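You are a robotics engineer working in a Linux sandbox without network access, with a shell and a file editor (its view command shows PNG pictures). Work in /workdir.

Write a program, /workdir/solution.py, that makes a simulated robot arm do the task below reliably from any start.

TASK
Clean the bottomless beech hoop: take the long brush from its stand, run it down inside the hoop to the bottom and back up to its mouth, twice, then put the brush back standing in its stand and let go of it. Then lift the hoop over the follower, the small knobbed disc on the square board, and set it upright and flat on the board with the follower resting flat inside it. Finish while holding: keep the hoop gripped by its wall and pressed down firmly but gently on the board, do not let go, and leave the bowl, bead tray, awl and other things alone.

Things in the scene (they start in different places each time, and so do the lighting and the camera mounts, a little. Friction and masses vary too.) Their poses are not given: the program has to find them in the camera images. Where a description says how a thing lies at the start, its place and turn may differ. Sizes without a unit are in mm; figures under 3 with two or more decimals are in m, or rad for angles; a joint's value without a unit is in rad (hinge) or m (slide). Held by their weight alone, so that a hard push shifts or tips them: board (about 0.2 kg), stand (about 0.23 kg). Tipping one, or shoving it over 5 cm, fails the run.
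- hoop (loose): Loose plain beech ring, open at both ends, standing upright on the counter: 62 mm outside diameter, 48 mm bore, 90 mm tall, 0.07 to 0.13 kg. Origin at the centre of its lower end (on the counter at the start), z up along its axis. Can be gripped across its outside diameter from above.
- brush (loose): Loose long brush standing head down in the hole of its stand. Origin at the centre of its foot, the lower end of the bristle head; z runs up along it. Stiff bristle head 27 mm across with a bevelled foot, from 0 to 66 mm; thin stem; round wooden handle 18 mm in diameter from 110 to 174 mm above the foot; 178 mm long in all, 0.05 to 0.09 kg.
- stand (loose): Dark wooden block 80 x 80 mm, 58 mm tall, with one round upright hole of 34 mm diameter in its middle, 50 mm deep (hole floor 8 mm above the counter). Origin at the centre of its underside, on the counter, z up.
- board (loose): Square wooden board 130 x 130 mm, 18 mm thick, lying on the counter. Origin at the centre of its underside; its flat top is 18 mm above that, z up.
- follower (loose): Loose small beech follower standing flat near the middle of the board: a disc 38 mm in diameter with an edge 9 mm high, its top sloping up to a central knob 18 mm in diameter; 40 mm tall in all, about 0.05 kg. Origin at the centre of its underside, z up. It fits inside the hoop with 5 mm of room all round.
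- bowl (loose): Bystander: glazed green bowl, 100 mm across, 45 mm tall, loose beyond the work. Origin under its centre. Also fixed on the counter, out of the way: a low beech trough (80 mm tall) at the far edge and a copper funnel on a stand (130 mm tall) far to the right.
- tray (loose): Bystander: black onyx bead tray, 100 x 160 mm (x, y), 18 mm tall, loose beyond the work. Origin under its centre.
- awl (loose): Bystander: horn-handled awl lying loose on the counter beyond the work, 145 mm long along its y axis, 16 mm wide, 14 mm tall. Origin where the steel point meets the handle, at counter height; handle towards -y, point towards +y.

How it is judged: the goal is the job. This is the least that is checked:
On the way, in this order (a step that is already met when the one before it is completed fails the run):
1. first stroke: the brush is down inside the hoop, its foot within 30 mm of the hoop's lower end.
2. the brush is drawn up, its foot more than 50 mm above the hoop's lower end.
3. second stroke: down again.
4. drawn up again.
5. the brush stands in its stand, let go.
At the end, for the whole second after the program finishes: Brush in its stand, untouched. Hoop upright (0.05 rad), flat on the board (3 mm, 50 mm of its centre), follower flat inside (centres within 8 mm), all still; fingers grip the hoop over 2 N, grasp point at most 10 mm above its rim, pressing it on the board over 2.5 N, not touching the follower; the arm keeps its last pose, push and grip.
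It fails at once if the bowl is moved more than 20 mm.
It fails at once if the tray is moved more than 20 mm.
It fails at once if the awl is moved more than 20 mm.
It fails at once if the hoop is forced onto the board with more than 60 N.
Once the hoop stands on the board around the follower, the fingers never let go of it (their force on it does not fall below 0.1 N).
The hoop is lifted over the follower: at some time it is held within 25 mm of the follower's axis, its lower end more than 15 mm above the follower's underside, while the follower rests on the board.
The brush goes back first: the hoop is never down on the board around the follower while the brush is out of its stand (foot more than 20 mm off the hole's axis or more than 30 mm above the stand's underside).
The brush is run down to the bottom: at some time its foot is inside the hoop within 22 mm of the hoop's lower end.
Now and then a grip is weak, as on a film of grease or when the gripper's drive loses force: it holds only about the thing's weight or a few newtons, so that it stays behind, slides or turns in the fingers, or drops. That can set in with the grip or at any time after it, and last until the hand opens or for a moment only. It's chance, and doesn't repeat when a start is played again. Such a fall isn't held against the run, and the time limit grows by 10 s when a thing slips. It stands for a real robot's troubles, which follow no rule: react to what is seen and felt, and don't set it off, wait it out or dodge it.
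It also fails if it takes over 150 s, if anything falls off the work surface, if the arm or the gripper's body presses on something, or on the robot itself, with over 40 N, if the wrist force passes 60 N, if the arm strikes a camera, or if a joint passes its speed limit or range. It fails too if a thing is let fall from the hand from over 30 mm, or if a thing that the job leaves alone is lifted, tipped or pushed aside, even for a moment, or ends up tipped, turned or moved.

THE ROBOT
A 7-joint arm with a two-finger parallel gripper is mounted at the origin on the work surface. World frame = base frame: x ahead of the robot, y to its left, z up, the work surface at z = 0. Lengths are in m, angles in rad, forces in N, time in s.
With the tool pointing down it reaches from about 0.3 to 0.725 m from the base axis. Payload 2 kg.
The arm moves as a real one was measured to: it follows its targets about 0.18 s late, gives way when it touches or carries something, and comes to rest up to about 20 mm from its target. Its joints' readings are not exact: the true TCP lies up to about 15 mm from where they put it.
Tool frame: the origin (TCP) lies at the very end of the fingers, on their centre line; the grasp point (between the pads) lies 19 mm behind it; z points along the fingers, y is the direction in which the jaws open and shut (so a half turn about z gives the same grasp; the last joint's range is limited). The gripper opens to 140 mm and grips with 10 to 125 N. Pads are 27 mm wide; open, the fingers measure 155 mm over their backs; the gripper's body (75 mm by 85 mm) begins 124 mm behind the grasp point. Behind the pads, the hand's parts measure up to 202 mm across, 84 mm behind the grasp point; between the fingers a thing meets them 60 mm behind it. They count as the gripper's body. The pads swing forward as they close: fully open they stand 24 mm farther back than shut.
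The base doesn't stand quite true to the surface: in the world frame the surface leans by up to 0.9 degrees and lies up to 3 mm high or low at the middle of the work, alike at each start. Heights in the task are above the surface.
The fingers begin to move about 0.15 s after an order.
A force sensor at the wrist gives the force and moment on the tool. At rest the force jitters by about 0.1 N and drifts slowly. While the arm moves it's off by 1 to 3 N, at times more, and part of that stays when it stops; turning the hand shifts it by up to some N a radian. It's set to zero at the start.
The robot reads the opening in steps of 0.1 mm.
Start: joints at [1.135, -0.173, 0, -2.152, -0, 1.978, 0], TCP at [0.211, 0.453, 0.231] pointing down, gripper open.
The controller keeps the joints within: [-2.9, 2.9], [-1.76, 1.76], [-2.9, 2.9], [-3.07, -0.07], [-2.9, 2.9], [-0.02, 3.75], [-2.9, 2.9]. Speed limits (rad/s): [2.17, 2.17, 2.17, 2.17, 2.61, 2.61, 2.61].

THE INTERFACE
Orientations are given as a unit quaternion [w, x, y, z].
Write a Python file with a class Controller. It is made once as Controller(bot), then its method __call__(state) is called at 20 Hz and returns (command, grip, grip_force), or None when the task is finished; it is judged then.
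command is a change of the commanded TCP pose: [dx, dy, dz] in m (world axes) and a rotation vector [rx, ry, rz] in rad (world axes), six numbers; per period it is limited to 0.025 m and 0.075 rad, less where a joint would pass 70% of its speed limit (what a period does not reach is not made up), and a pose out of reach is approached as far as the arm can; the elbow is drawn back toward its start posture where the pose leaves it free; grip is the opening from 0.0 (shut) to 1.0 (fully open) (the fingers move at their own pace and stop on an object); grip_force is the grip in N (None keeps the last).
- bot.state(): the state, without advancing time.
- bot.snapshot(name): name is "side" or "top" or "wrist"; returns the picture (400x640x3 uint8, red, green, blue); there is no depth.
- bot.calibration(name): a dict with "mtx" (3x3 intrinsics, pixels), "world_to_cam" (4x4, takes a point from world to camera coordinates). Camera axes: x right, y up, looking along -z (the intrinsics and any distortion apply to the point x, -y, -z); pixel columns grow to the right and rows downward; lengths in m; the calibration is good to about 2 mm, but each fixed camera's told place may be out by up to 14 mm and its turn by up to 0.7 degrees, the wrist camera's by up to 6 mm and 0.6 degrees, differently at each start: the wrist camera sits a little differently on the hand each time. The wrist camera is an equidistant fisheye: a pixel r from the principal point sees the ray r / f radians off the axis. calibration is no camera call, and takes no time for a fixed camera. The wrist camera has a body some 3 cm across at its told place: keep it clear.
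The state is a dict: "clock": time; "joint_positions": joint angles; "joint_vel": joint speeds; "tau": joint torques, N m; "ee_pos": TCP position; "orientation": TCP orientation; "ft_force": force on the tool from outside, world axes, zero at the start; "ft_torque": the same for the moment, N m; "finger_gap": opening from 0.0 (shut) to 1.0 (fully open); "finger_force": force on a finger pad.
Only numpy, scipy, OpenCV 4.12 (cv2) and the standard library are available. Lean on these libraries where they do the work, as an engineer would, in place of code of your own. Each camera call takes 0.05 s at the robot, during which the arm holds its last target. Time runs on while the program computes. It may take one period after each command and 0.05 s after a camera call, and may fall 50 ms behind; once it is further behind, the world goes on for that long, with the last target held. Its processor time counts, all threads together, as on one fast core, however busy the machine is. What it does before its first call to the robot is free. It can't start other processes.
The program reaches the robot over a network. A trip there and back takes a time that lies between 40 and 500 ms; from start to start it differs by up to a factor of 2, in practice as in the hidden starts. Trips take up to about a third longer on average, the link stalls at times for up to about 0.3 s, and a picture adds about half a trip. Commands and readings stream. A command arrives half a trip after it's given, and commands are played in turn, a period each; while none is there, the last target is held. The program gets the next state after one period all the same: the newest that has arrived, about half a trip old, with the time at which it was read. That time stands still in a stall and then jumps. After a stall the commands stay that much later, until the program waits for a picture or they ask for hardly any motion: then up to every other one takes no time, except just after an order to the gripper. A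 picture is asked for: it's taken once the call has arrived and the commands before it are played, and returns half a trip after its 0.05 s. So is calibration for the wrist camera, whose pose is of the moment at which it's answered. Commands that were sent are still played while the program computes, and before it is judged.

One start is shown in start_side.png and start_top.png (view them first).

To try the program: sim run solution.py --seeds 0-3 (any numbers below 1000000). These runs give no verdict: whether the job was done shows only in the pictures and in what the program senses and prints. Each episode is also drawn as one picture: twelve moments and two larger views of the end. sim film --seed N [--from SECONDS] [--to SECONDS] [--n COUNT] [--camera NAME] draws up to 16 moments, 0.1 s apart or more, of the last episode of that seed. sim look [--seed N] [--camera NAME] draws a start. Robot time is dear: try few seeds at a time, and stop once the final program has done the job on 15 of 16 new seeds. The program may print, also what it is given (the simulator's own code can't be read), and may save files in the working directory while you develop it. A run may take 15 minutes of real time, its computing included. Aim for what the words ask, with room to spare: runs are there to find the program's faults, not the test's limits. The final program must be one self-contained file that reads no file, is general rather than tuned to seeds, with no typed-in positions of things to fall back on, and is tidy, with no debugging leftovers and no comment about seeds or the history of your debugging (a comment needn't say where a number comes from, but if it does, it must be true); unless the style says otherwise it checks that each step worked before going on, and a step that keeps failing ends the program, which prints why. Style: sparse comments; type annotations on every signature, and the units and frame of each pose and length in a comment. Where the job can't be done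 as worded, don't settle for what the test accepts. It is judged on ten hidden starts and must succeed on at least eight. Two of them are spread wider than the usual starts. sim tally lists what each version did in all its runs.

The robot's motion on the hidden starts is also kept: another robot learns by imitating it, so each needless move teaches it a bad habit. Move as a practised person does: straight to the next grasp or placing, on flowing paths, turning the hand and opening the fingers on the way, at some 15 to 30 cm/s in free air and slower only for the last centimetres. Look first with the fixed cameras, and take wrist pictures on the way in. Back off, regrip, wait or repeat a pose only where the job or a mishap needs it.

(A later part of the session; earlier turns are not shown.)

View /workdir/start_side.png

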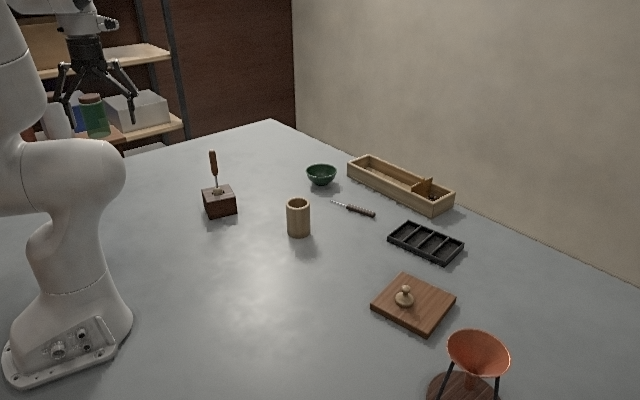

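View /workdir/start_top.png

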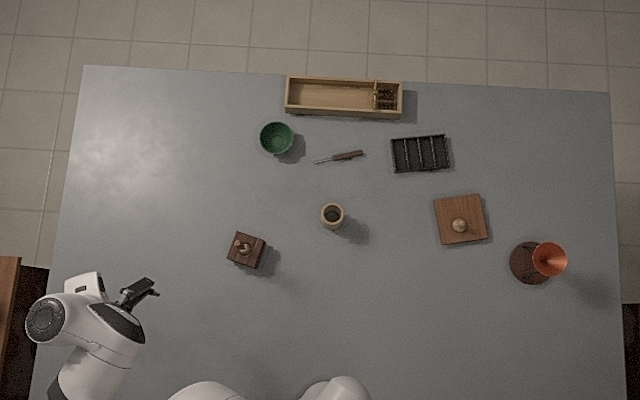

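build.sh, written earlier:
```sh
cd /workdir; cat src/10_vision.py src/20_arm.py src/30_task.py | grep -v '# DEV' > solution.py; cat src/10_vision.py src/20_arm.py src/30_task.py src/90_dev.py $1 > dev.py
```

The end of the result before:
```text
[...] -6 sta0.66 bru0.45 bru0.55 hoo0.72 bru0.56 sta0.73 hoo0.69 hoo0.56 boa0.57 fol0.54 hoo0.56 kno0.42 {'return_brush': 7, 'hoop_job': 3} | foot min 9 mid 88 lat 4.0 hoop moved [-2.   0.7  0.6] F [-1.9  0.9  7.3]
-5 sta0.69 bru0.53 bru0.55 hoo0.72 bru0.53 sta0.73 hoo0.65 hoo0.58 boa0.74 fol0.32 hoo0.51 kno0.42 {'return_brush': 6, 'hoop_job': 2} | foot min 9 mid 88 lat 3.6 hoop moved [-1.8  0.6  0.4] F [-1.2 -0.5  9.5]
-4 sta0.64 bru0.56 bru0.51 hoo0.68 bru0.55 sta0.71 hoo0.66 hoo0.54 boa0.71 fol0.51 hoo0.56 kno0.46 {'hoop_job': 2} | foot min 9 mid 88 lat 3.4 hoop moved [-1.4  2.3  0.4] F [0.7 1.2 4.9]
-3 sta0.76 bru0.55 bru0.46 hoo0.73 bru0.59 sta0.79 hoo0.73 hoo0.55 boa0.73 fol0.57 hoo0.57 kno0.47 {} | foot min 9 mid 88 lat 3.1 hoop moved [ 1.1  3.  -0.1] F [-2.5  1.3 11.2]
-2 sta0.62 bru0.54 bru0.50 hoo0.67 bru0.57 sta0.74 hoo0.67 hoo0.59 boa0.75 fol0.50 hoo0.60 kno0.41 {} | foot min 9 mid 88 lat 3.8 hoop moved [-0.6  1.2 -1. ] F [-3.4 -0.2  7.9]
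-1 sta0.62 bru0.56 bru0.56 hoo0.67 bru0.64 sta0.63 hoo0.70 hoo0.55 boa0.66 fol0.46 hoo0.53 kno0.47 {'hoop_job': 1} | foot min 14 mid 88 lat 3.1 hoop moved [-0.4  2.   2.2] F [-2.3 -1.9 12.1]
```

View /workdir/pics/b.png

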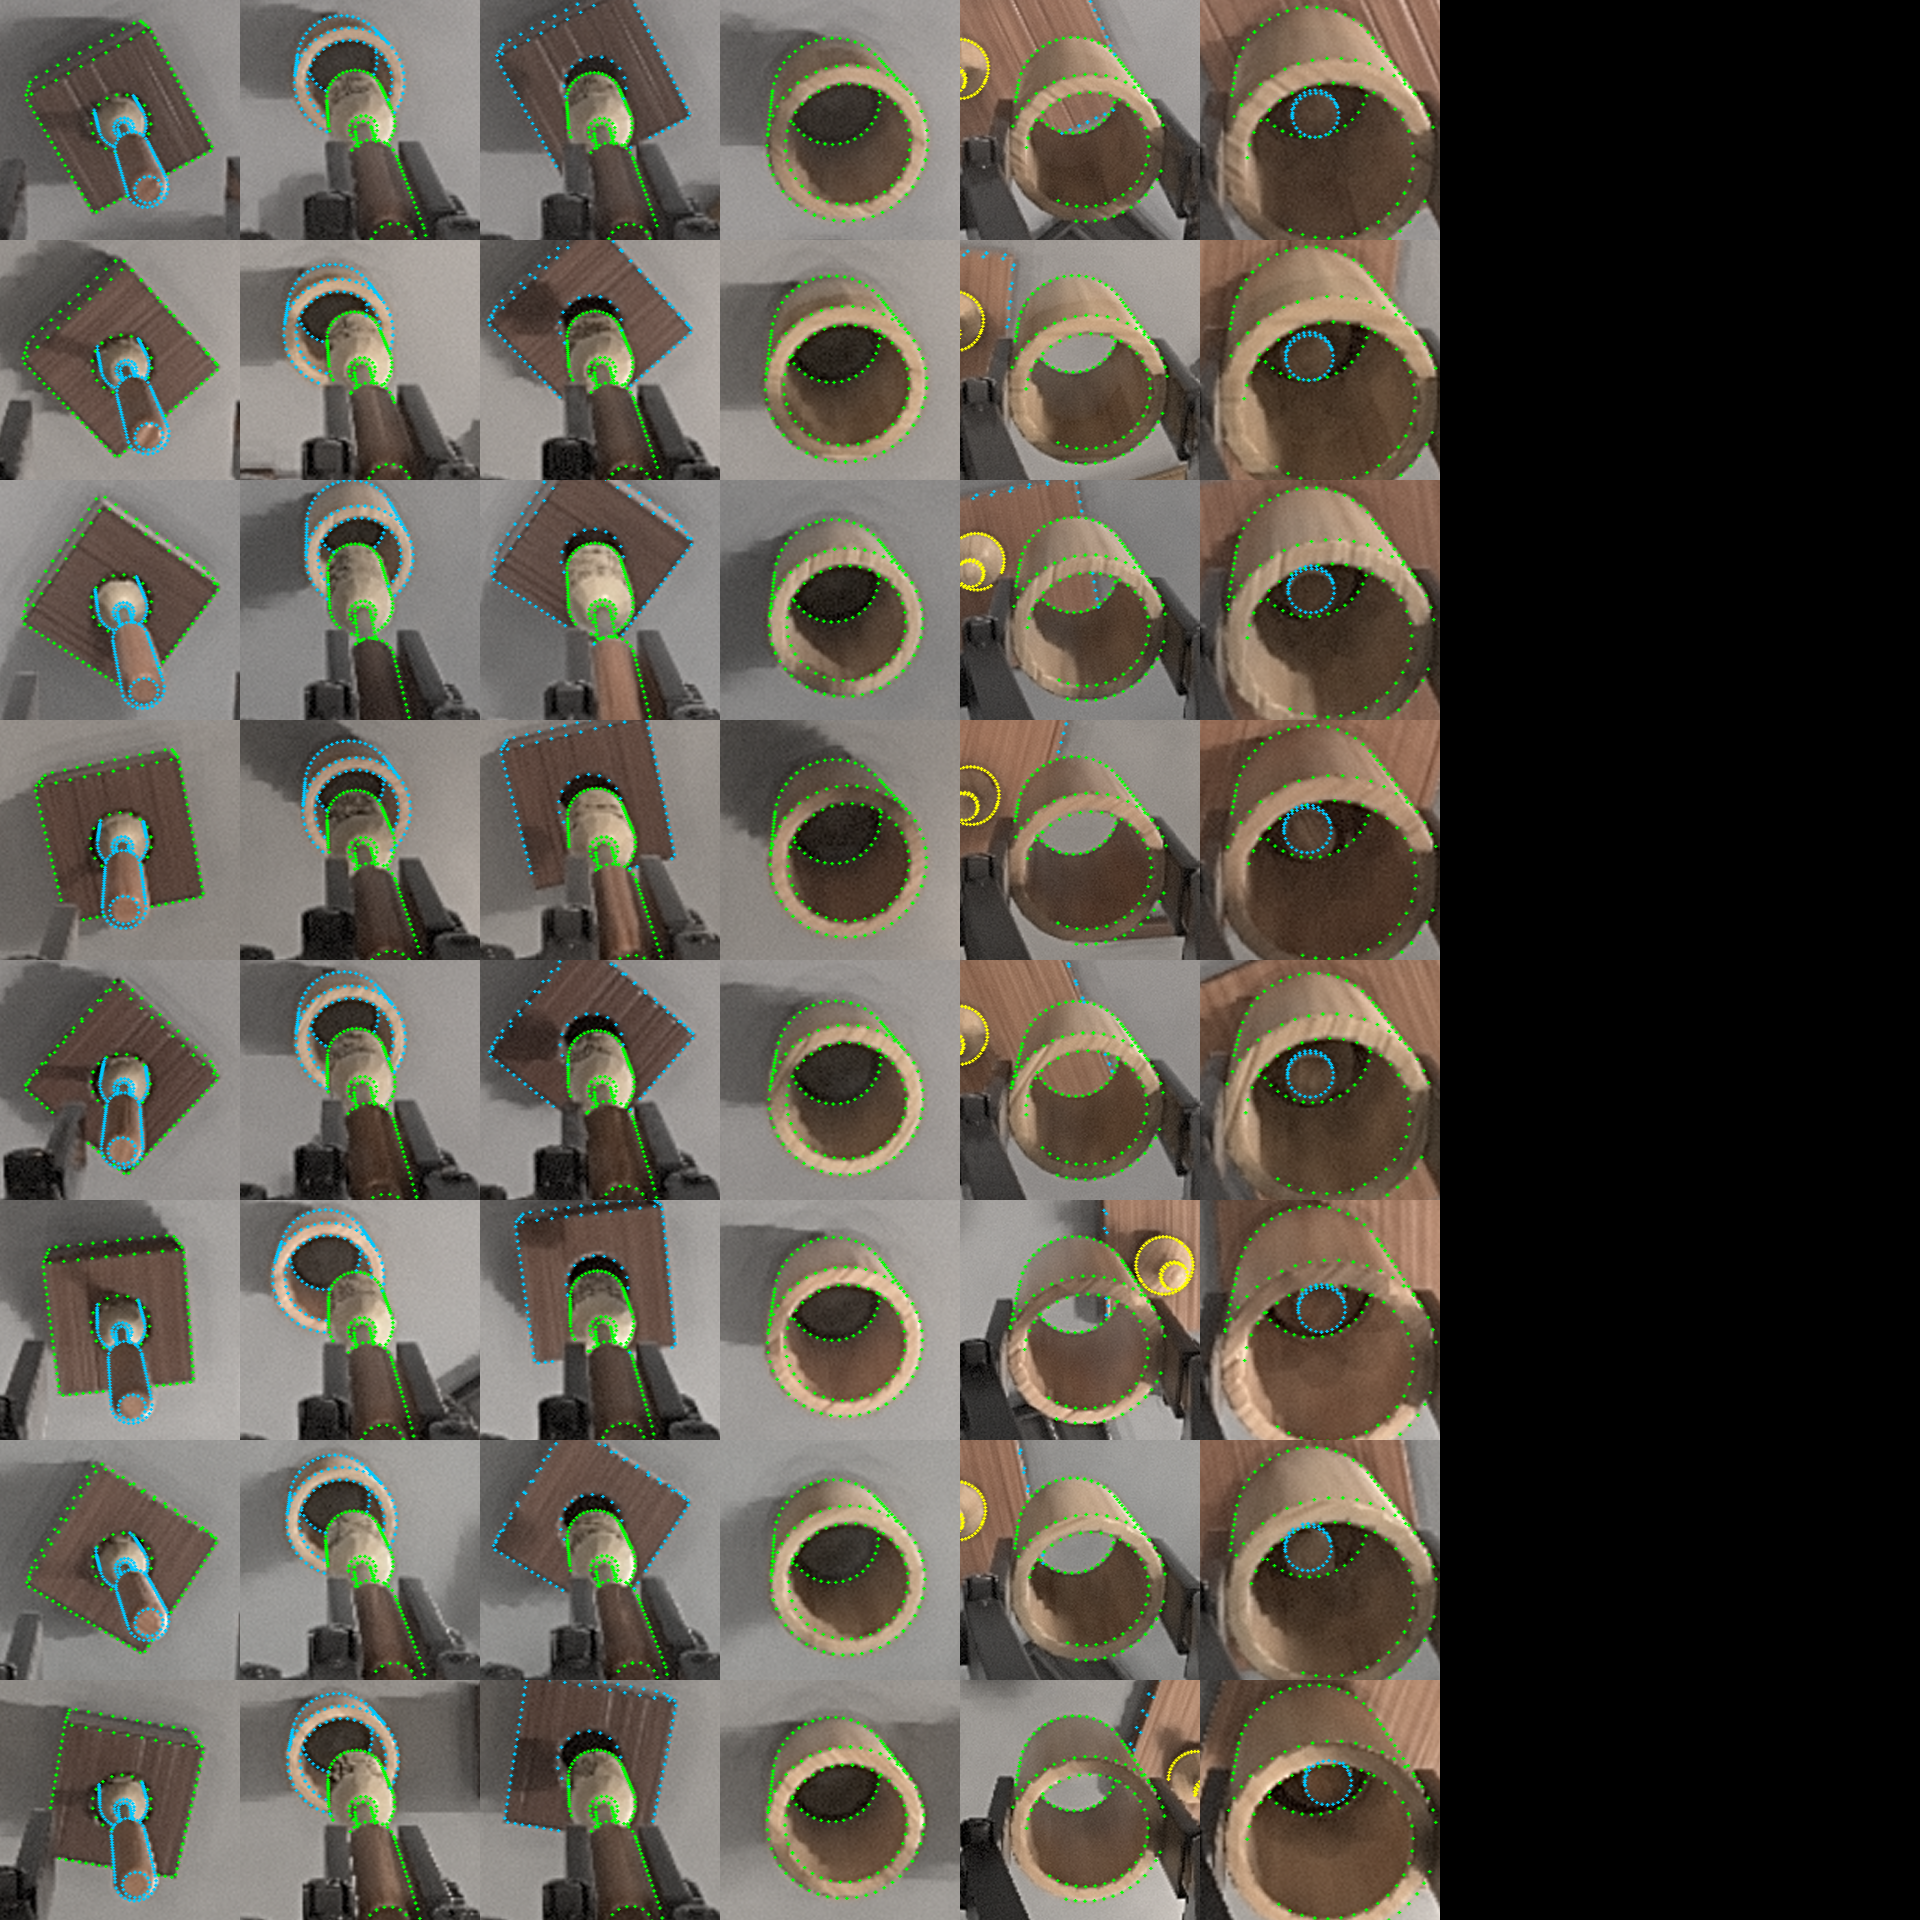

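```bash
cd /workdir && cat build.sh && wc -l src/* && cat src/10_vision.py
```

```bash
cd /workdir && cat src/20_arm.py
```

```bash
cd /workdir && cat src/30_task.py
```

```bash
cd /workdir && cat src/90_dev.py summ.py; sim tally
```

```text
cd /workdir; cat src/10_vision.py src/20_arm.py src/30_task.py | grep -v '# DEV' > solution.py; cat src/10_vision.py src/20_arm.py src/30_task.py src/90_dev.py $1 > dev.py
  408 src/10_vision.py
  221 src/20_arm.py
  586 src/30_task.py
   31 src/90_dev.py
    6 src/_inj.py
 1252 total
"""Brush out the hoop, put the brush back, then hold the hoop down on the board around the follower.

Units are m, rad, N and s. A pose is a 4x4 matrix from a thing's own frame to the world (robot base)
frame, unless its comment names another frame. Cameras look along their +z, x right, y down.
"""
from collections import deque
from collections.abc import Callable, Generator, Sequence
from copy import copy
from dataclasses import dataclass
from typing import Any

import cv2
import numpy as np
from scipy.interpolate import interp1d
from scipy.spatial.transform import Rotation

cv2.setNumThreads(1)

Array = np.ndarray
UP = np.array([0.0, 0.0, 1.0])


def make_pose(position: Sequence[float] | Array, rotvec: Sequence[float] | Array = (0, 0, 0)) -> Array:
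    """Pose from a position (m) and a rotation vector (rad), both in the parent frame."""
    pose = np.eye(4)
    pose[:3, :3] = cv2.Rodrigues(np.array(rotvec, float))[0]
    pose[:3, 3] = position
    return pose


def transform(pose: Array, points: Array) -> Array:
    """Points (m) from the pose's own frame to its parent frame."""
    return points @ pose[:3, :3].T + pose[:3, 3]


def unit(vectors: Array) -> Array:
    return vectors / (np.linalg.norm(vectors, axis=-1, keepdims=True) + 1e-12)


def heading(angle: float) -> Array:
    """Level unit vector at an angle (rad) from x."""
    return np.array([np.cos(angle), np.sin(angle), 0.0])


def bearing(vector: Array) -> float:
    """Angle (rad) of a vector from x, about z."""
    return float(np.arctan2(vector[1], vector[0]))


def aimed(pose: Array, axis: Array, own_axis: Array = UP) -> Array:
    """The pose, turned about its origin until an axis of its own points along a world axis."""
    result = pose.copy()
    result[:3, :3] = Rotation.align_vectors(axis, pose[:3, :3] @ own_axis)[0].as_matrix() @ pose[:3, :3]
    return result


# ------------------------------------------------------------------------------------------ shapes
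# Lengths are in m, in the shape's own frame. edges() gives rows of point and tangent along the
# edges that face an eye; contains() tells which points lie inside.

def line_points(start: Array, end: Array, spacing: float) -> Array:
    count = max(1, round(np.linalg.norm(end - start) / spacing))
    along = (np.arange(count)[:, None] + 0.5) / count
    return np.hstack([start + along * (end - start), np.tile(unit(end - start), (count, 1))])


def circle_points(radius: float, height: float, spacing: float) -> Array:
    angle = np.linspace(0, 2 * np.pi, max(8, round(2 * np.pi * radius / spacing)), endpoint=False)
    cos, sin = np.cos(angle), np.sin(angle)
    return np.column_stack([radius * cos, radius * sin, np.full_like(cos, height), -sin, cos, 0 * cos])


class Block:
    """A square block with its origin under its centre, and perhaps a round hole in its top."""

    def __init__(self, name: str, width: float, height: float, hole_radius: float = 0.0) -> None:
        self.name, self.radius, self.height, self.hole_radius = name, width / 2, height, hole_radius

    def edges(self, eye: Array) -> Array:
        corners = self.radius * np.array([[1, -1, 0], [1, 1, 0], [-1, 1, 0], [-1, -1, 0.0]])
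        facing = np.array([eye[0], eye[1], -eye[0], -eye[1]]) > self.radius
        top, spacing = self.height * UP, self.radius / 10
        rows = []
        for i in range(4):
            a, b = corners[i], corners[(i + 1) % 4]
            rows.append(line_points(a + top, b + top, spacing * (2 if facing[i] else 1)))
            if facing[i]:
                rows.append(line_points(a, b, spacing * 2))
            if facing[i] != facing[i - 1]:
                rows.append(line_points(a, a + top, spacing * 4))
        if self.hole_radius:
            rows.append(circle_points(self.hole_radius, self.height, spacing * 1.5))
        return np.vstack(rows)

    def contains(self, points: Array) -> Array:
        x, y, z = np.moveaxis(points, -1, 0)
        return ((np.maximum(abs(x), abs(y)) < self.radius - 0.001) & (z > 0) & (z < self.height - 0.001)
                & (x * x + y * y >= self.hole_radius ** 2))


class Turned:
    """A solid of revolution about z, from its outline: (radius, height) in mm, anticlockwise."""

    def __init__(self, name: str, outline_mm: list[tuple[float, float]], spacing: float) -> None:
        self.name, self.spacing = name, spacing
        self.outline = np.array(outline_mm, float) / 1000
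        self.radius, self.height = self.outline.max(axis=0)
        self.normals = unit(np.roll(self.outline, -1, 0) - self.outline)[:, ::-1] * [1, -1]
        self.circles = [circle_points(r, z, spacing) for r, z in self.outline]
        section = np.zeros((400, 80), np.uint8)  # 0.5 mm cells
        cv2.fillPoly(section, [np.round(self.outline * 2000).astype(np.int32) + [0, 2]], 1)
        self.section = cv2.erode(section, np.ones((3, 3), np.uint8)).astype(bool)

    def edges(self, eye: Array) -> Array:
        rows = []
        for i, (r, z) in enumerate(self.outline):
            normal, before = self.normals[i], self.normals[i - 1]
            if r > 0:
                circle = self.circles[i]
                sight = np.column_stack([circle[:, :2] @ eye[:2] / r - r, eye[2] - circle[:, 2]])
                front, front_before = sight @ normal > 0, sight @ before > 0
                sharp = normal @ before < 0.72
                rows.append(circle[front | front_before if sharp else front != front_before])
            if normal[0] > 0.1:
                r_next, z_next = self.outline[i + 1]
                cos = (r - normal[1] / normal[0] * (eye[2] - z)) / (np.hypot(*eye[:2]) + 1e-9)
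                for side in (1, -1) if abs(cos) < 1 else ():
                    out = heading(bearing(eye) + side * np.arccos(cos))
                    rows.append(line_points(r * out + z * UP, r_next * out + z_next * UP, 2 * self.spacing))
        return np.vstack(rows)

    def contains(self, points: Array) -> Array:
        row = np.clip(points[..., 2] * 2000 + 2.5, 0, 399).astype(int)
        column = np.clip(np.hypot(points[..., 0], points[..., 1]) * 2000 + 0.5, 0, 79).astype(int)
        return self.section[row, column]


class Hand:
    """The gripper at an opening, in the tool frame; its edges are those of the two pads."""

    def __init__(self, opening: float) -> None:
        self.inner = opening / 2
        self.tip = np.sqrt(0.1 ** 2 - (self.inner - 0.005) ** 2) - 0.1  # the pads swing back as they open

    def edges(self, eye: Array) -> Array:
        near = np.sign(eye[0]) * 0.0127  # in pictures the pads look 0.8 mm smaller all round
        inner, outer, tip, root = self.inner + 0.0008, self.inner + 0.0071, self.tip - 0.0008, self.tip - 0.035
        path = np.array([[near, outer, root], [near, outer, tip], [near, inner, tip],
                         [-near, inner, tip], [-near, inner, root]])
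        return np.vstack([line_points(a * side, b * side, 0.002)
                          for side in ([1, 1, 1], [1, -1, 1]) for a, b in zip(path, path[1:])])

    def contains(self, points: Array) -> Array:
        x, y, back = abs(points[..., 0]), abs(points[..., 1]) - self.inner, self.tip - points[..., 2]
        pads = (x < 0.0145) & (y > -0.0003) & (y < 0.009) & (back > -0.001)
        links = (x < 0.021) & (y > (0.008 - self.inner) * (back - 0.05) / 0.09) & (y < 0.04) & (back > 0.05)
        return (pads | links) & (back < 0.2)


Thing = Block | Turned
STAND = Block("stand", 0.080, 0.058, 0.017)
BOARD = Block("board", 0.1283, 0.018)  # as wide as its top looks
HOOP = Turned("hoop", [(24, 0), (31, 0), (31, 90), (24, 90)], 0.004)
KNOB_OUTLINE = [(4.5, 26), (8.4, 31), (8.4, 35), (3, 40), (0, 40)]
KNOB = Turned("knob", [(0, 26), *KNOB_OUTLINE], 0.002)
FOLLOWER = Turned("follower", [(0, 0), (19, 0), (19, 8.5), (7, 21), *KNOB_OUTLINE], 0.0025)
BRUSH = Turned("brush", [(0, 0), (9, 0), (13.5, 6), (13.5, 57), (5.5, 66), (3.3, 66), (3.3, 102), (4.3, 102),
                         (8.3, 112), (8.3, 175), (5.5, 178), (0, 178)], 0.002)
HOLE_FLOOR = 0.008  # m above the stand's underside
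BORE_RADIUS = 0.024  # m, of the hoop


# ------------------------------------------------------------------------------------------ vision

MIN_EDGE_POINTS = 12
DOUBT = 12  # edge points: a mostly hidden outline proves little
# How far off a pose may be, along (m) and about (rad) the thing's own axes.
LEVEL = (0.01, 0.01, 1e-4, 1e-4, 1e-4, 0.1)
STANDING = (0.01, 0.01, 0.008, 0.015, 0.015, 0.1)
LOOSE = (0.01, 0.01, 0.003, 0.08, 0.08, 1e-4)
LYING = (0.01, 0.002, 0.01, 0.03, 0.1, 1e-4)  # own y points up
SEATED = (0.001, 0.001, 0.001, 0.01, 0.01, 1e-4)
IN_HAND = (0.002, 0.0005, 0.002, 0.005, 0.01, 1e-4)  # own y along the jaws
MOUNT = (0.004, 0.004, 0.004, 0.008, 0.008, 0.01)


class View:
    """A picture and the camera that took it."""

    def __init__(self, image: Array, intrinsics: Array, pose: Array, fisheye: bool) -> None:
        self.intrinsics, self.pose, self.fisheye = intrinsics, pose, fisheye
        mix = np.array([[0.3, 0.5, 0.2], [3.0, -3.0, 0], [0, 2.0, -2.0]], np.float32)
        colours = cv2.transform(cv2.GaussianBlur(image.astype(np.float32), (0, 0), 0.7), mix)
        light = cv2.blur(cv2.blur(colours[..., 0], (15, 15)), (15, 15)) + 30
        self.colours = colours / light[..., None]  # brightness, redness, yellowness

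    def project(self, points: Array) -> Array:
        """Pixels of world points (m)."""
        local = (points - self.pose[:3, 3]) @ self.pose[:3, :3]
        if self.fisheye:
            radius = np.hypot(local[..., :1], local[..., 1:2]) + 1e-12
            plane = local[..., :2] / radius * np.arctan2(radius, local[..., 2:])
        else:
            plane = local[..., :2] / local[..., 2:]
        return plane * self.intrinsics[0, 0] + self.intrinsics[:2, 2]

    def at_height(self, pixels: Array, height: float) -> Array:
        """World points (m) at a world height (m) that a fixed camera sees at these pixels."""
        plane = (pixels - self.intrinsics[:2, 2]) / self.intrinsics[0, 0]
        rays = np.insert(plane, 2, 1.0, axis=-1) @ self.pose[:3, :3].T
        return self.pose[:3, 3] + rays * (height - self.pose[2, 3]) / rays[..., 2:]

    def pixel_size(self, point: Array) -> float:
        """Width (m) of a pixel at a world point (m)."""
        return float(np.linalg.norm(point - self.pose[:3, 3]) / self.intrinsics[0, 0])

    def contrast(self, pixels: Array, normals: Array) -> Array:
        """Colour step across an edge, for a 2-D array of pixels."""
        ahead, behind = (cv2.remap(self.colours, (pixels + side * normals).astype(np.float32), None,
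                                   cv2.INTER_LINEAR, borderMode=cv2.BORDER_REPLICATE) for side in (0.75, -0.75))
        return np.sqrt(np.einsum("ijk,ijk->ij", ahead - behind, ahead - behind))


@dataclass
class Body:
    shape: Thing | Hand
    pose: Array


@dataclass
class Fit:
    pose: Array
    support: float  # how much of the visible outline lies on edges in the picture, 0 to 1


def best(fits: Sequence[Fit]) -> Fit:
    return max(fits, key=lambda found: found.support)


def visible_edges(view: View, body: Body, others: Sequence[Body]) -> Array:
    """Points (m) and tangents of the body's unhidden edges, in its own frame."""
    eye = transform(np.linalg.inv(body.pose), view.pose[:3, 3])
    edges = body.shape.edges(eye)
    pixels = view.project(transform(body.pose, edges[:, :3]))
    edges = edges[((pixels > 4) & (pixels < np.array(view.colours.shape[1::-1]) - 5)).all(axis=1)]
    rays = edges[:, None, :3] + unit(eye - edges[:, :3])[:, None] * np.arange(0.004, 0.36, 0.006)[:, None]
    hidden = np.zeros(len(edges), bool)
    for other in [body, *others] if isinstance(body.shape, Turned) else others:
        hidden |= other.shape.contains(transform(np.linalg.inv(other.pose) @ body.pose, rays)).any(axis=1)
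    return edges[~hidden]


def project_edges(view: View, poses: Array, edges: Array) -> tuple[Array, Array]:
    """Pixels and image normals of the edges, for a stack of poses."""
    turn, shift = poses[:, :3, :3].transpose(0, 2, 1), poses[:, None, :3, 3]
    pixels = view.project(edges[:, :3] @ turn + shift)
    ahead = view.project((edges[:, :3] + 0.001 * edges[:, 3:]) @ turn + shift)
    return pixels, unit(ahead - pixels)[..., ::-1] * [1, -1]


def search(view: View, body: Body, others: Sequence[Body], radius: float) -> Fit:
    """The level shift, of up to `radius` (m), at which the body's outline best meets the picture's edges."""
    edges = visible_edges(view, body, others)
    if len(edges) < MIN_EDGE_POINTS:
        return Fit(body.pose, 0.0)
    step = 1.5 * view.pixel_size(body.pose[:3, 3])
    ticks = step * np.arange(-int(radius / step), int(radius / step) + 1)
    shifts = np.stack(np.meshgrid(ticks, ticks), -1).reshape(-1, 2)
    shifts = shifts[np.hypot(*shifts.T) <= radius]
    poses = np.array([make_pose(nudge) @ body.pose for nudge in ([0, 0, 0], [0.001, 0, 0], [0, 0.001, 0])])
    pixels, normals = project_edges(view, poses, edges[::max(1, len(edges) // 50)])
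    moved = pixels[0] + (1000 * shifts @ (pixels[1:] - pixels[0]).reshape(2, -1)).reshape(len(shifts), -1, 2)
    score = np.tanh(view.contrast(moved, normals[0]) / 0.25).mean(axis=1)
    return Fit(make_pose([*shifts[score.argmax()], 0]) @ body.pose, score.max() * len(edges) / (len(edges) + DOUBT))


def nearest_edges(view: View, pixels: Array, normals: Array, reach: float) -> tuple[Array, Array]:
    """Offset (pixels, along the normal) and contrast of the best edge within reach of each pixel."""
    offsets = np.arange(-reach - 1, reach + 1.01, 0.5)
    profile = view.contrast(pixels[:, None] + offsets[:, None] * normals[:, None], normals[:, None])
    left, middle, right = profile[:, :-2], profile[:, 1:-1], profile[:, 2:]
    peaks = middle * ((middle >= left) & (middle > right))
    peak = (peaks * np.exp(-0.5 * (offsets[1:-1] / reach) ** 2)).argmax(axis=1)
    a, b, c, strength = (values[np.arange(len(peak)), peak] for values in (left, middle, right, peaks))
    return offsets[1:-1][peak] + np.clip(0.25 * (c - a) / np.maximum(2 * b - a - c, 1e-6), -0.25, 0.25), strength


def fit(view: View, body: Body, others: Sequence[Body], spread: Sequence[float]) -> Fit:
    """Pull the body's outline onto the picture's edges; `others` may hide parts of it."""
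    def displaced(by: Array) -> Array:
        return body.pose @ make_pose(by[:3], by[3:])

    change, support = np.zeros(6), 0.0
    for turn, reach in enumerate((4.0, 3.0, 3.0, 2.0, 2.0, 1.5, 1.5)):  # pixels
        if turn % 4 == 0:
            edges = visible_edges(view, Body(body.shape, displaced(change)), others)
            if len(edges) < MIN_EDGE_POINTS:
                return Fit(body.pose, 0.0)
        poses = np.array([displaced(change + 1e-4 * axis) for axis in np.eye(7, 6, -1)])
        pixels, normals = project_edges(view, poses, edges)
        slope = np.einsum("kni,ni->nk", pixels[1:] - pixels[0], normals[0]) / 1e-4 * spread
        offset, strength = nearest_edges(view, pixels[0], normals[0], reach)
        trust = np.clip((strength - 0.04) / 0.12, 0, 1)
        step = np.zeros(6)
        for _ in range(4):
            weight = trust / (1 + ((offset - slope @ step) / (0.5 * reach)) ** 2) ** 2
            step = np.linalg.solve(slope.T * weight @ slope + np.eye(6),
                                   slope.T @ (weight * offset) - change / spread)
        support = float(trust @ np.exp(-0.5 * ((offset - slope @ step) / 0.8) ** 2) / (len(edges) + DOUBT))
        change = change + step * spread
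    return Fit(displaced(change), support)


def fit_among(view: View, shape: Thing, poses: Sequence[Array], others: Sequence[Body],
              spread: Sequence[float], radius: float = 0.0) -> Fit:
    """The best fit from several guesses at the pose, each searched within `radius` (m)."""
    guesses = sorted((search(view, Body(shape, pose), others, radius) for pose in poses), key=lambda g: -g.support)
    return best([fit(view, Body(shape, guess.pose), others, spread) for guess in guesses[:3 + len(guesses) // 15]])


def in_reach(points: Array) -> Array:
    """Which world points (m) lie ahead of the robot and within its reach."""
    distance = np.hypot(points[..., 0], points[..., 1])
    return (distance > 0.28) & (distance < 0.77) & (points[..., 0] > 0.1)


def wooden_spots(view: View) -> list[tuple[Array, float]]:
    """Centre (pixels) and half width (m) of each wooden patch within reach of the arm, seen from the top."""
    warmth = view.colours[..., 1] / 3 + view.colours[..., 2] / 4
    rows, columns = np.mgrid[0:warmth.shape[0]:8, 0:warmth.shape[1]:8]
    counter = np.median(warmth[::8, ::8][in_reach(view.at_height(np.stack([columns, rows], -1), 0.0))])
    mask = cv2.morphologyEx((warmth > counter + 0.05).astype(np.uint8), cv2.MORPH_CLOSE, np.ones((3, 3), np.uint8))
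    cv2.drawContours(mask, [c for c in cv2.findContours(mask, cv2.RETR_LIST, cv2.CHAIN_APPROX_SIMPLE)[0]
                            if cv2.contourArea(c) < 500], -1, 1, cv2.FILLED)
    depth = cv2.distanceTransform(mask, cv2.DIST_L2, 5)
    peaks = (depth > 6) & (depth >= cv2.dilate(depth, np.ones((21, 21), np.uint8)) - 0.5)
    return [(centre, depth[round(centre[1]), round(centre[0])] * view.pixel_size(view.at_height(centre, 0.04)))
            for centre in cv2.connectedComponentsWithStats(peaks.astype(np.uint8))[3][1:]
            if in_reach(view.at_height(centre, 0.04))]


def best_yaw(view: View, shape: Thing, origin: Array) -> Array:
    """Pose at a world position (m), turned so that a block's top edges best meet the picture's."""
    if not isinstance(shape, Block):
        return make_pose(origin)
    poses = np.array([make_pose(origin, yaw * UP) for yaw in np.arange(0, np.pi / 2, 0.08)])
    pixels, normals = project_edges(view, poses, shape.edges(UP))
    contrast = np.max([view.contrast(pixels + d * normals, normals) for d in (-2, -1, 0, 1, 2)], axis=0)
    return poses[np.tanh(contrast / 0.5).mean(axis=1).argmax()]


def find_things(view: View) -> dict[Thing, Array]:
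    """Poses of those of stand, hoop, board and follower that stand in the top camera's picture."""
    candidates = []
    for centre, half_width in wooden_spots(view):
        for shape in (BOARD, STAND, HOOP):
            if -0.012 < half_width - shape.radius < 0.018:
                guess = best_yaw(view, shape, view.at_height(centre, shape.height / 2) * [1, 1, 0])
                candidates.append((shape, fit_among(view, shape, [guess], [], LEVEL, 0.014)))
    things: dict[Thing, Array] = {}
    for shape, found in sorted(candidates, key=lambda candidate: -candidate[1].support):
        if shape not in things and found.support > (0.55 if shape is HOOP else 0.38) and all(
                np.linalg.norm(found.pose[:2, 3] - other[:2, 3]) > 0.06 for other in things.values()):
            things[shape] = found.pose
    if BOARD in things:
        found = fit_among(view, FOLLOWER, [things[BOARD] @ make_pose(BOARD.height * UP)], [], LEVEL, 0.065)
        if found.support > 0.3:
            things[FOLLOWER] = found.pose
    return things


def lying_pose(shape: Turned, centre: Array, angle: float) -> Array:
    """Pose of a thing lying over a world point (m) of the counter, its top towards a bearing (rad)."""
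    axis = heading(angle)
    pose = make_pose(centre + shape.radius * UP - shape.height / 2 * axis)
    pose[:3, :3] = np.column_stack([np.cross(UP, axis), UP, axis])
    return pose


def find_fallen(view: View, before: View, shape: Turned) -> Fit:
    """Where a dropped thing lies or stands, from the top camera's pictures now and before the drop."""
    change = copy(view)
    change.colours = view.colours - before.colours
    mask = (np.linalg.norm(change.colours[..., 1:], axis=-1) > 0.15).astype(np.uint8)
    mask = cv2.dilate(cv2.morphologyEx(mask, cv2.MORPH_OPEN, np.ones((3, 3), np.uint8)), np.ones((5, 5), np.uint8))
    _, _, stats, centres = cv2.connectedComponentsWithStats(mask)
    spots = [view.at_height(centres[i], shape.radius) * [1, 1, 0] for i in np.argsort(-stats[1:, -1]) + 1]
    fits = [Fit(np.eye(4), 0.0)]
    for spot in [spot for spot in spots if in_reach(spot)][:4]:
        lying = [lying_pose(shape, spot, angle) for angle in np.arange(0, 2 * np.pi, 0.09)]
        standing = [make_pose(spot + height * UP) for height in (0, BOARD.height)]
        for guesses, spread in ((lying, LYING), (standing, LEVEL)):
            found = fit_among(change, shape, guesses, [], spread, 0.07)
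            now = fit(view, Body(shape, found.pose), [], SEATED)  # the place it has left shows as a change too
            fits.append(Fit(found.pose, min(found.support, now.support)))
    return best(fits)


def leaning_poses(floor: Array, play: float, height: float) -> list[Array]:
    """Ways for the brush to stand in a round well: `floor` is its pose, `play` (m) the room
    around the head, and `height` (m) where above the floor a leaning head meets the wall."""
    poses = [floor]
    for angle in np.arange(0, 2 * np.pi, 0.26 if play > 0.005 else 0.52):
        out = heading(angle)
        poses.append(floor @ make_pose(play / 2 * out))
        for foot in np.linspace(-1.2, 1, 6 if play > 0.005 else 4) * play:
            poses.append(floor @ make_pose(foot * out, np.cross(UP, out) * (play - foot) / height))
    return poses
```

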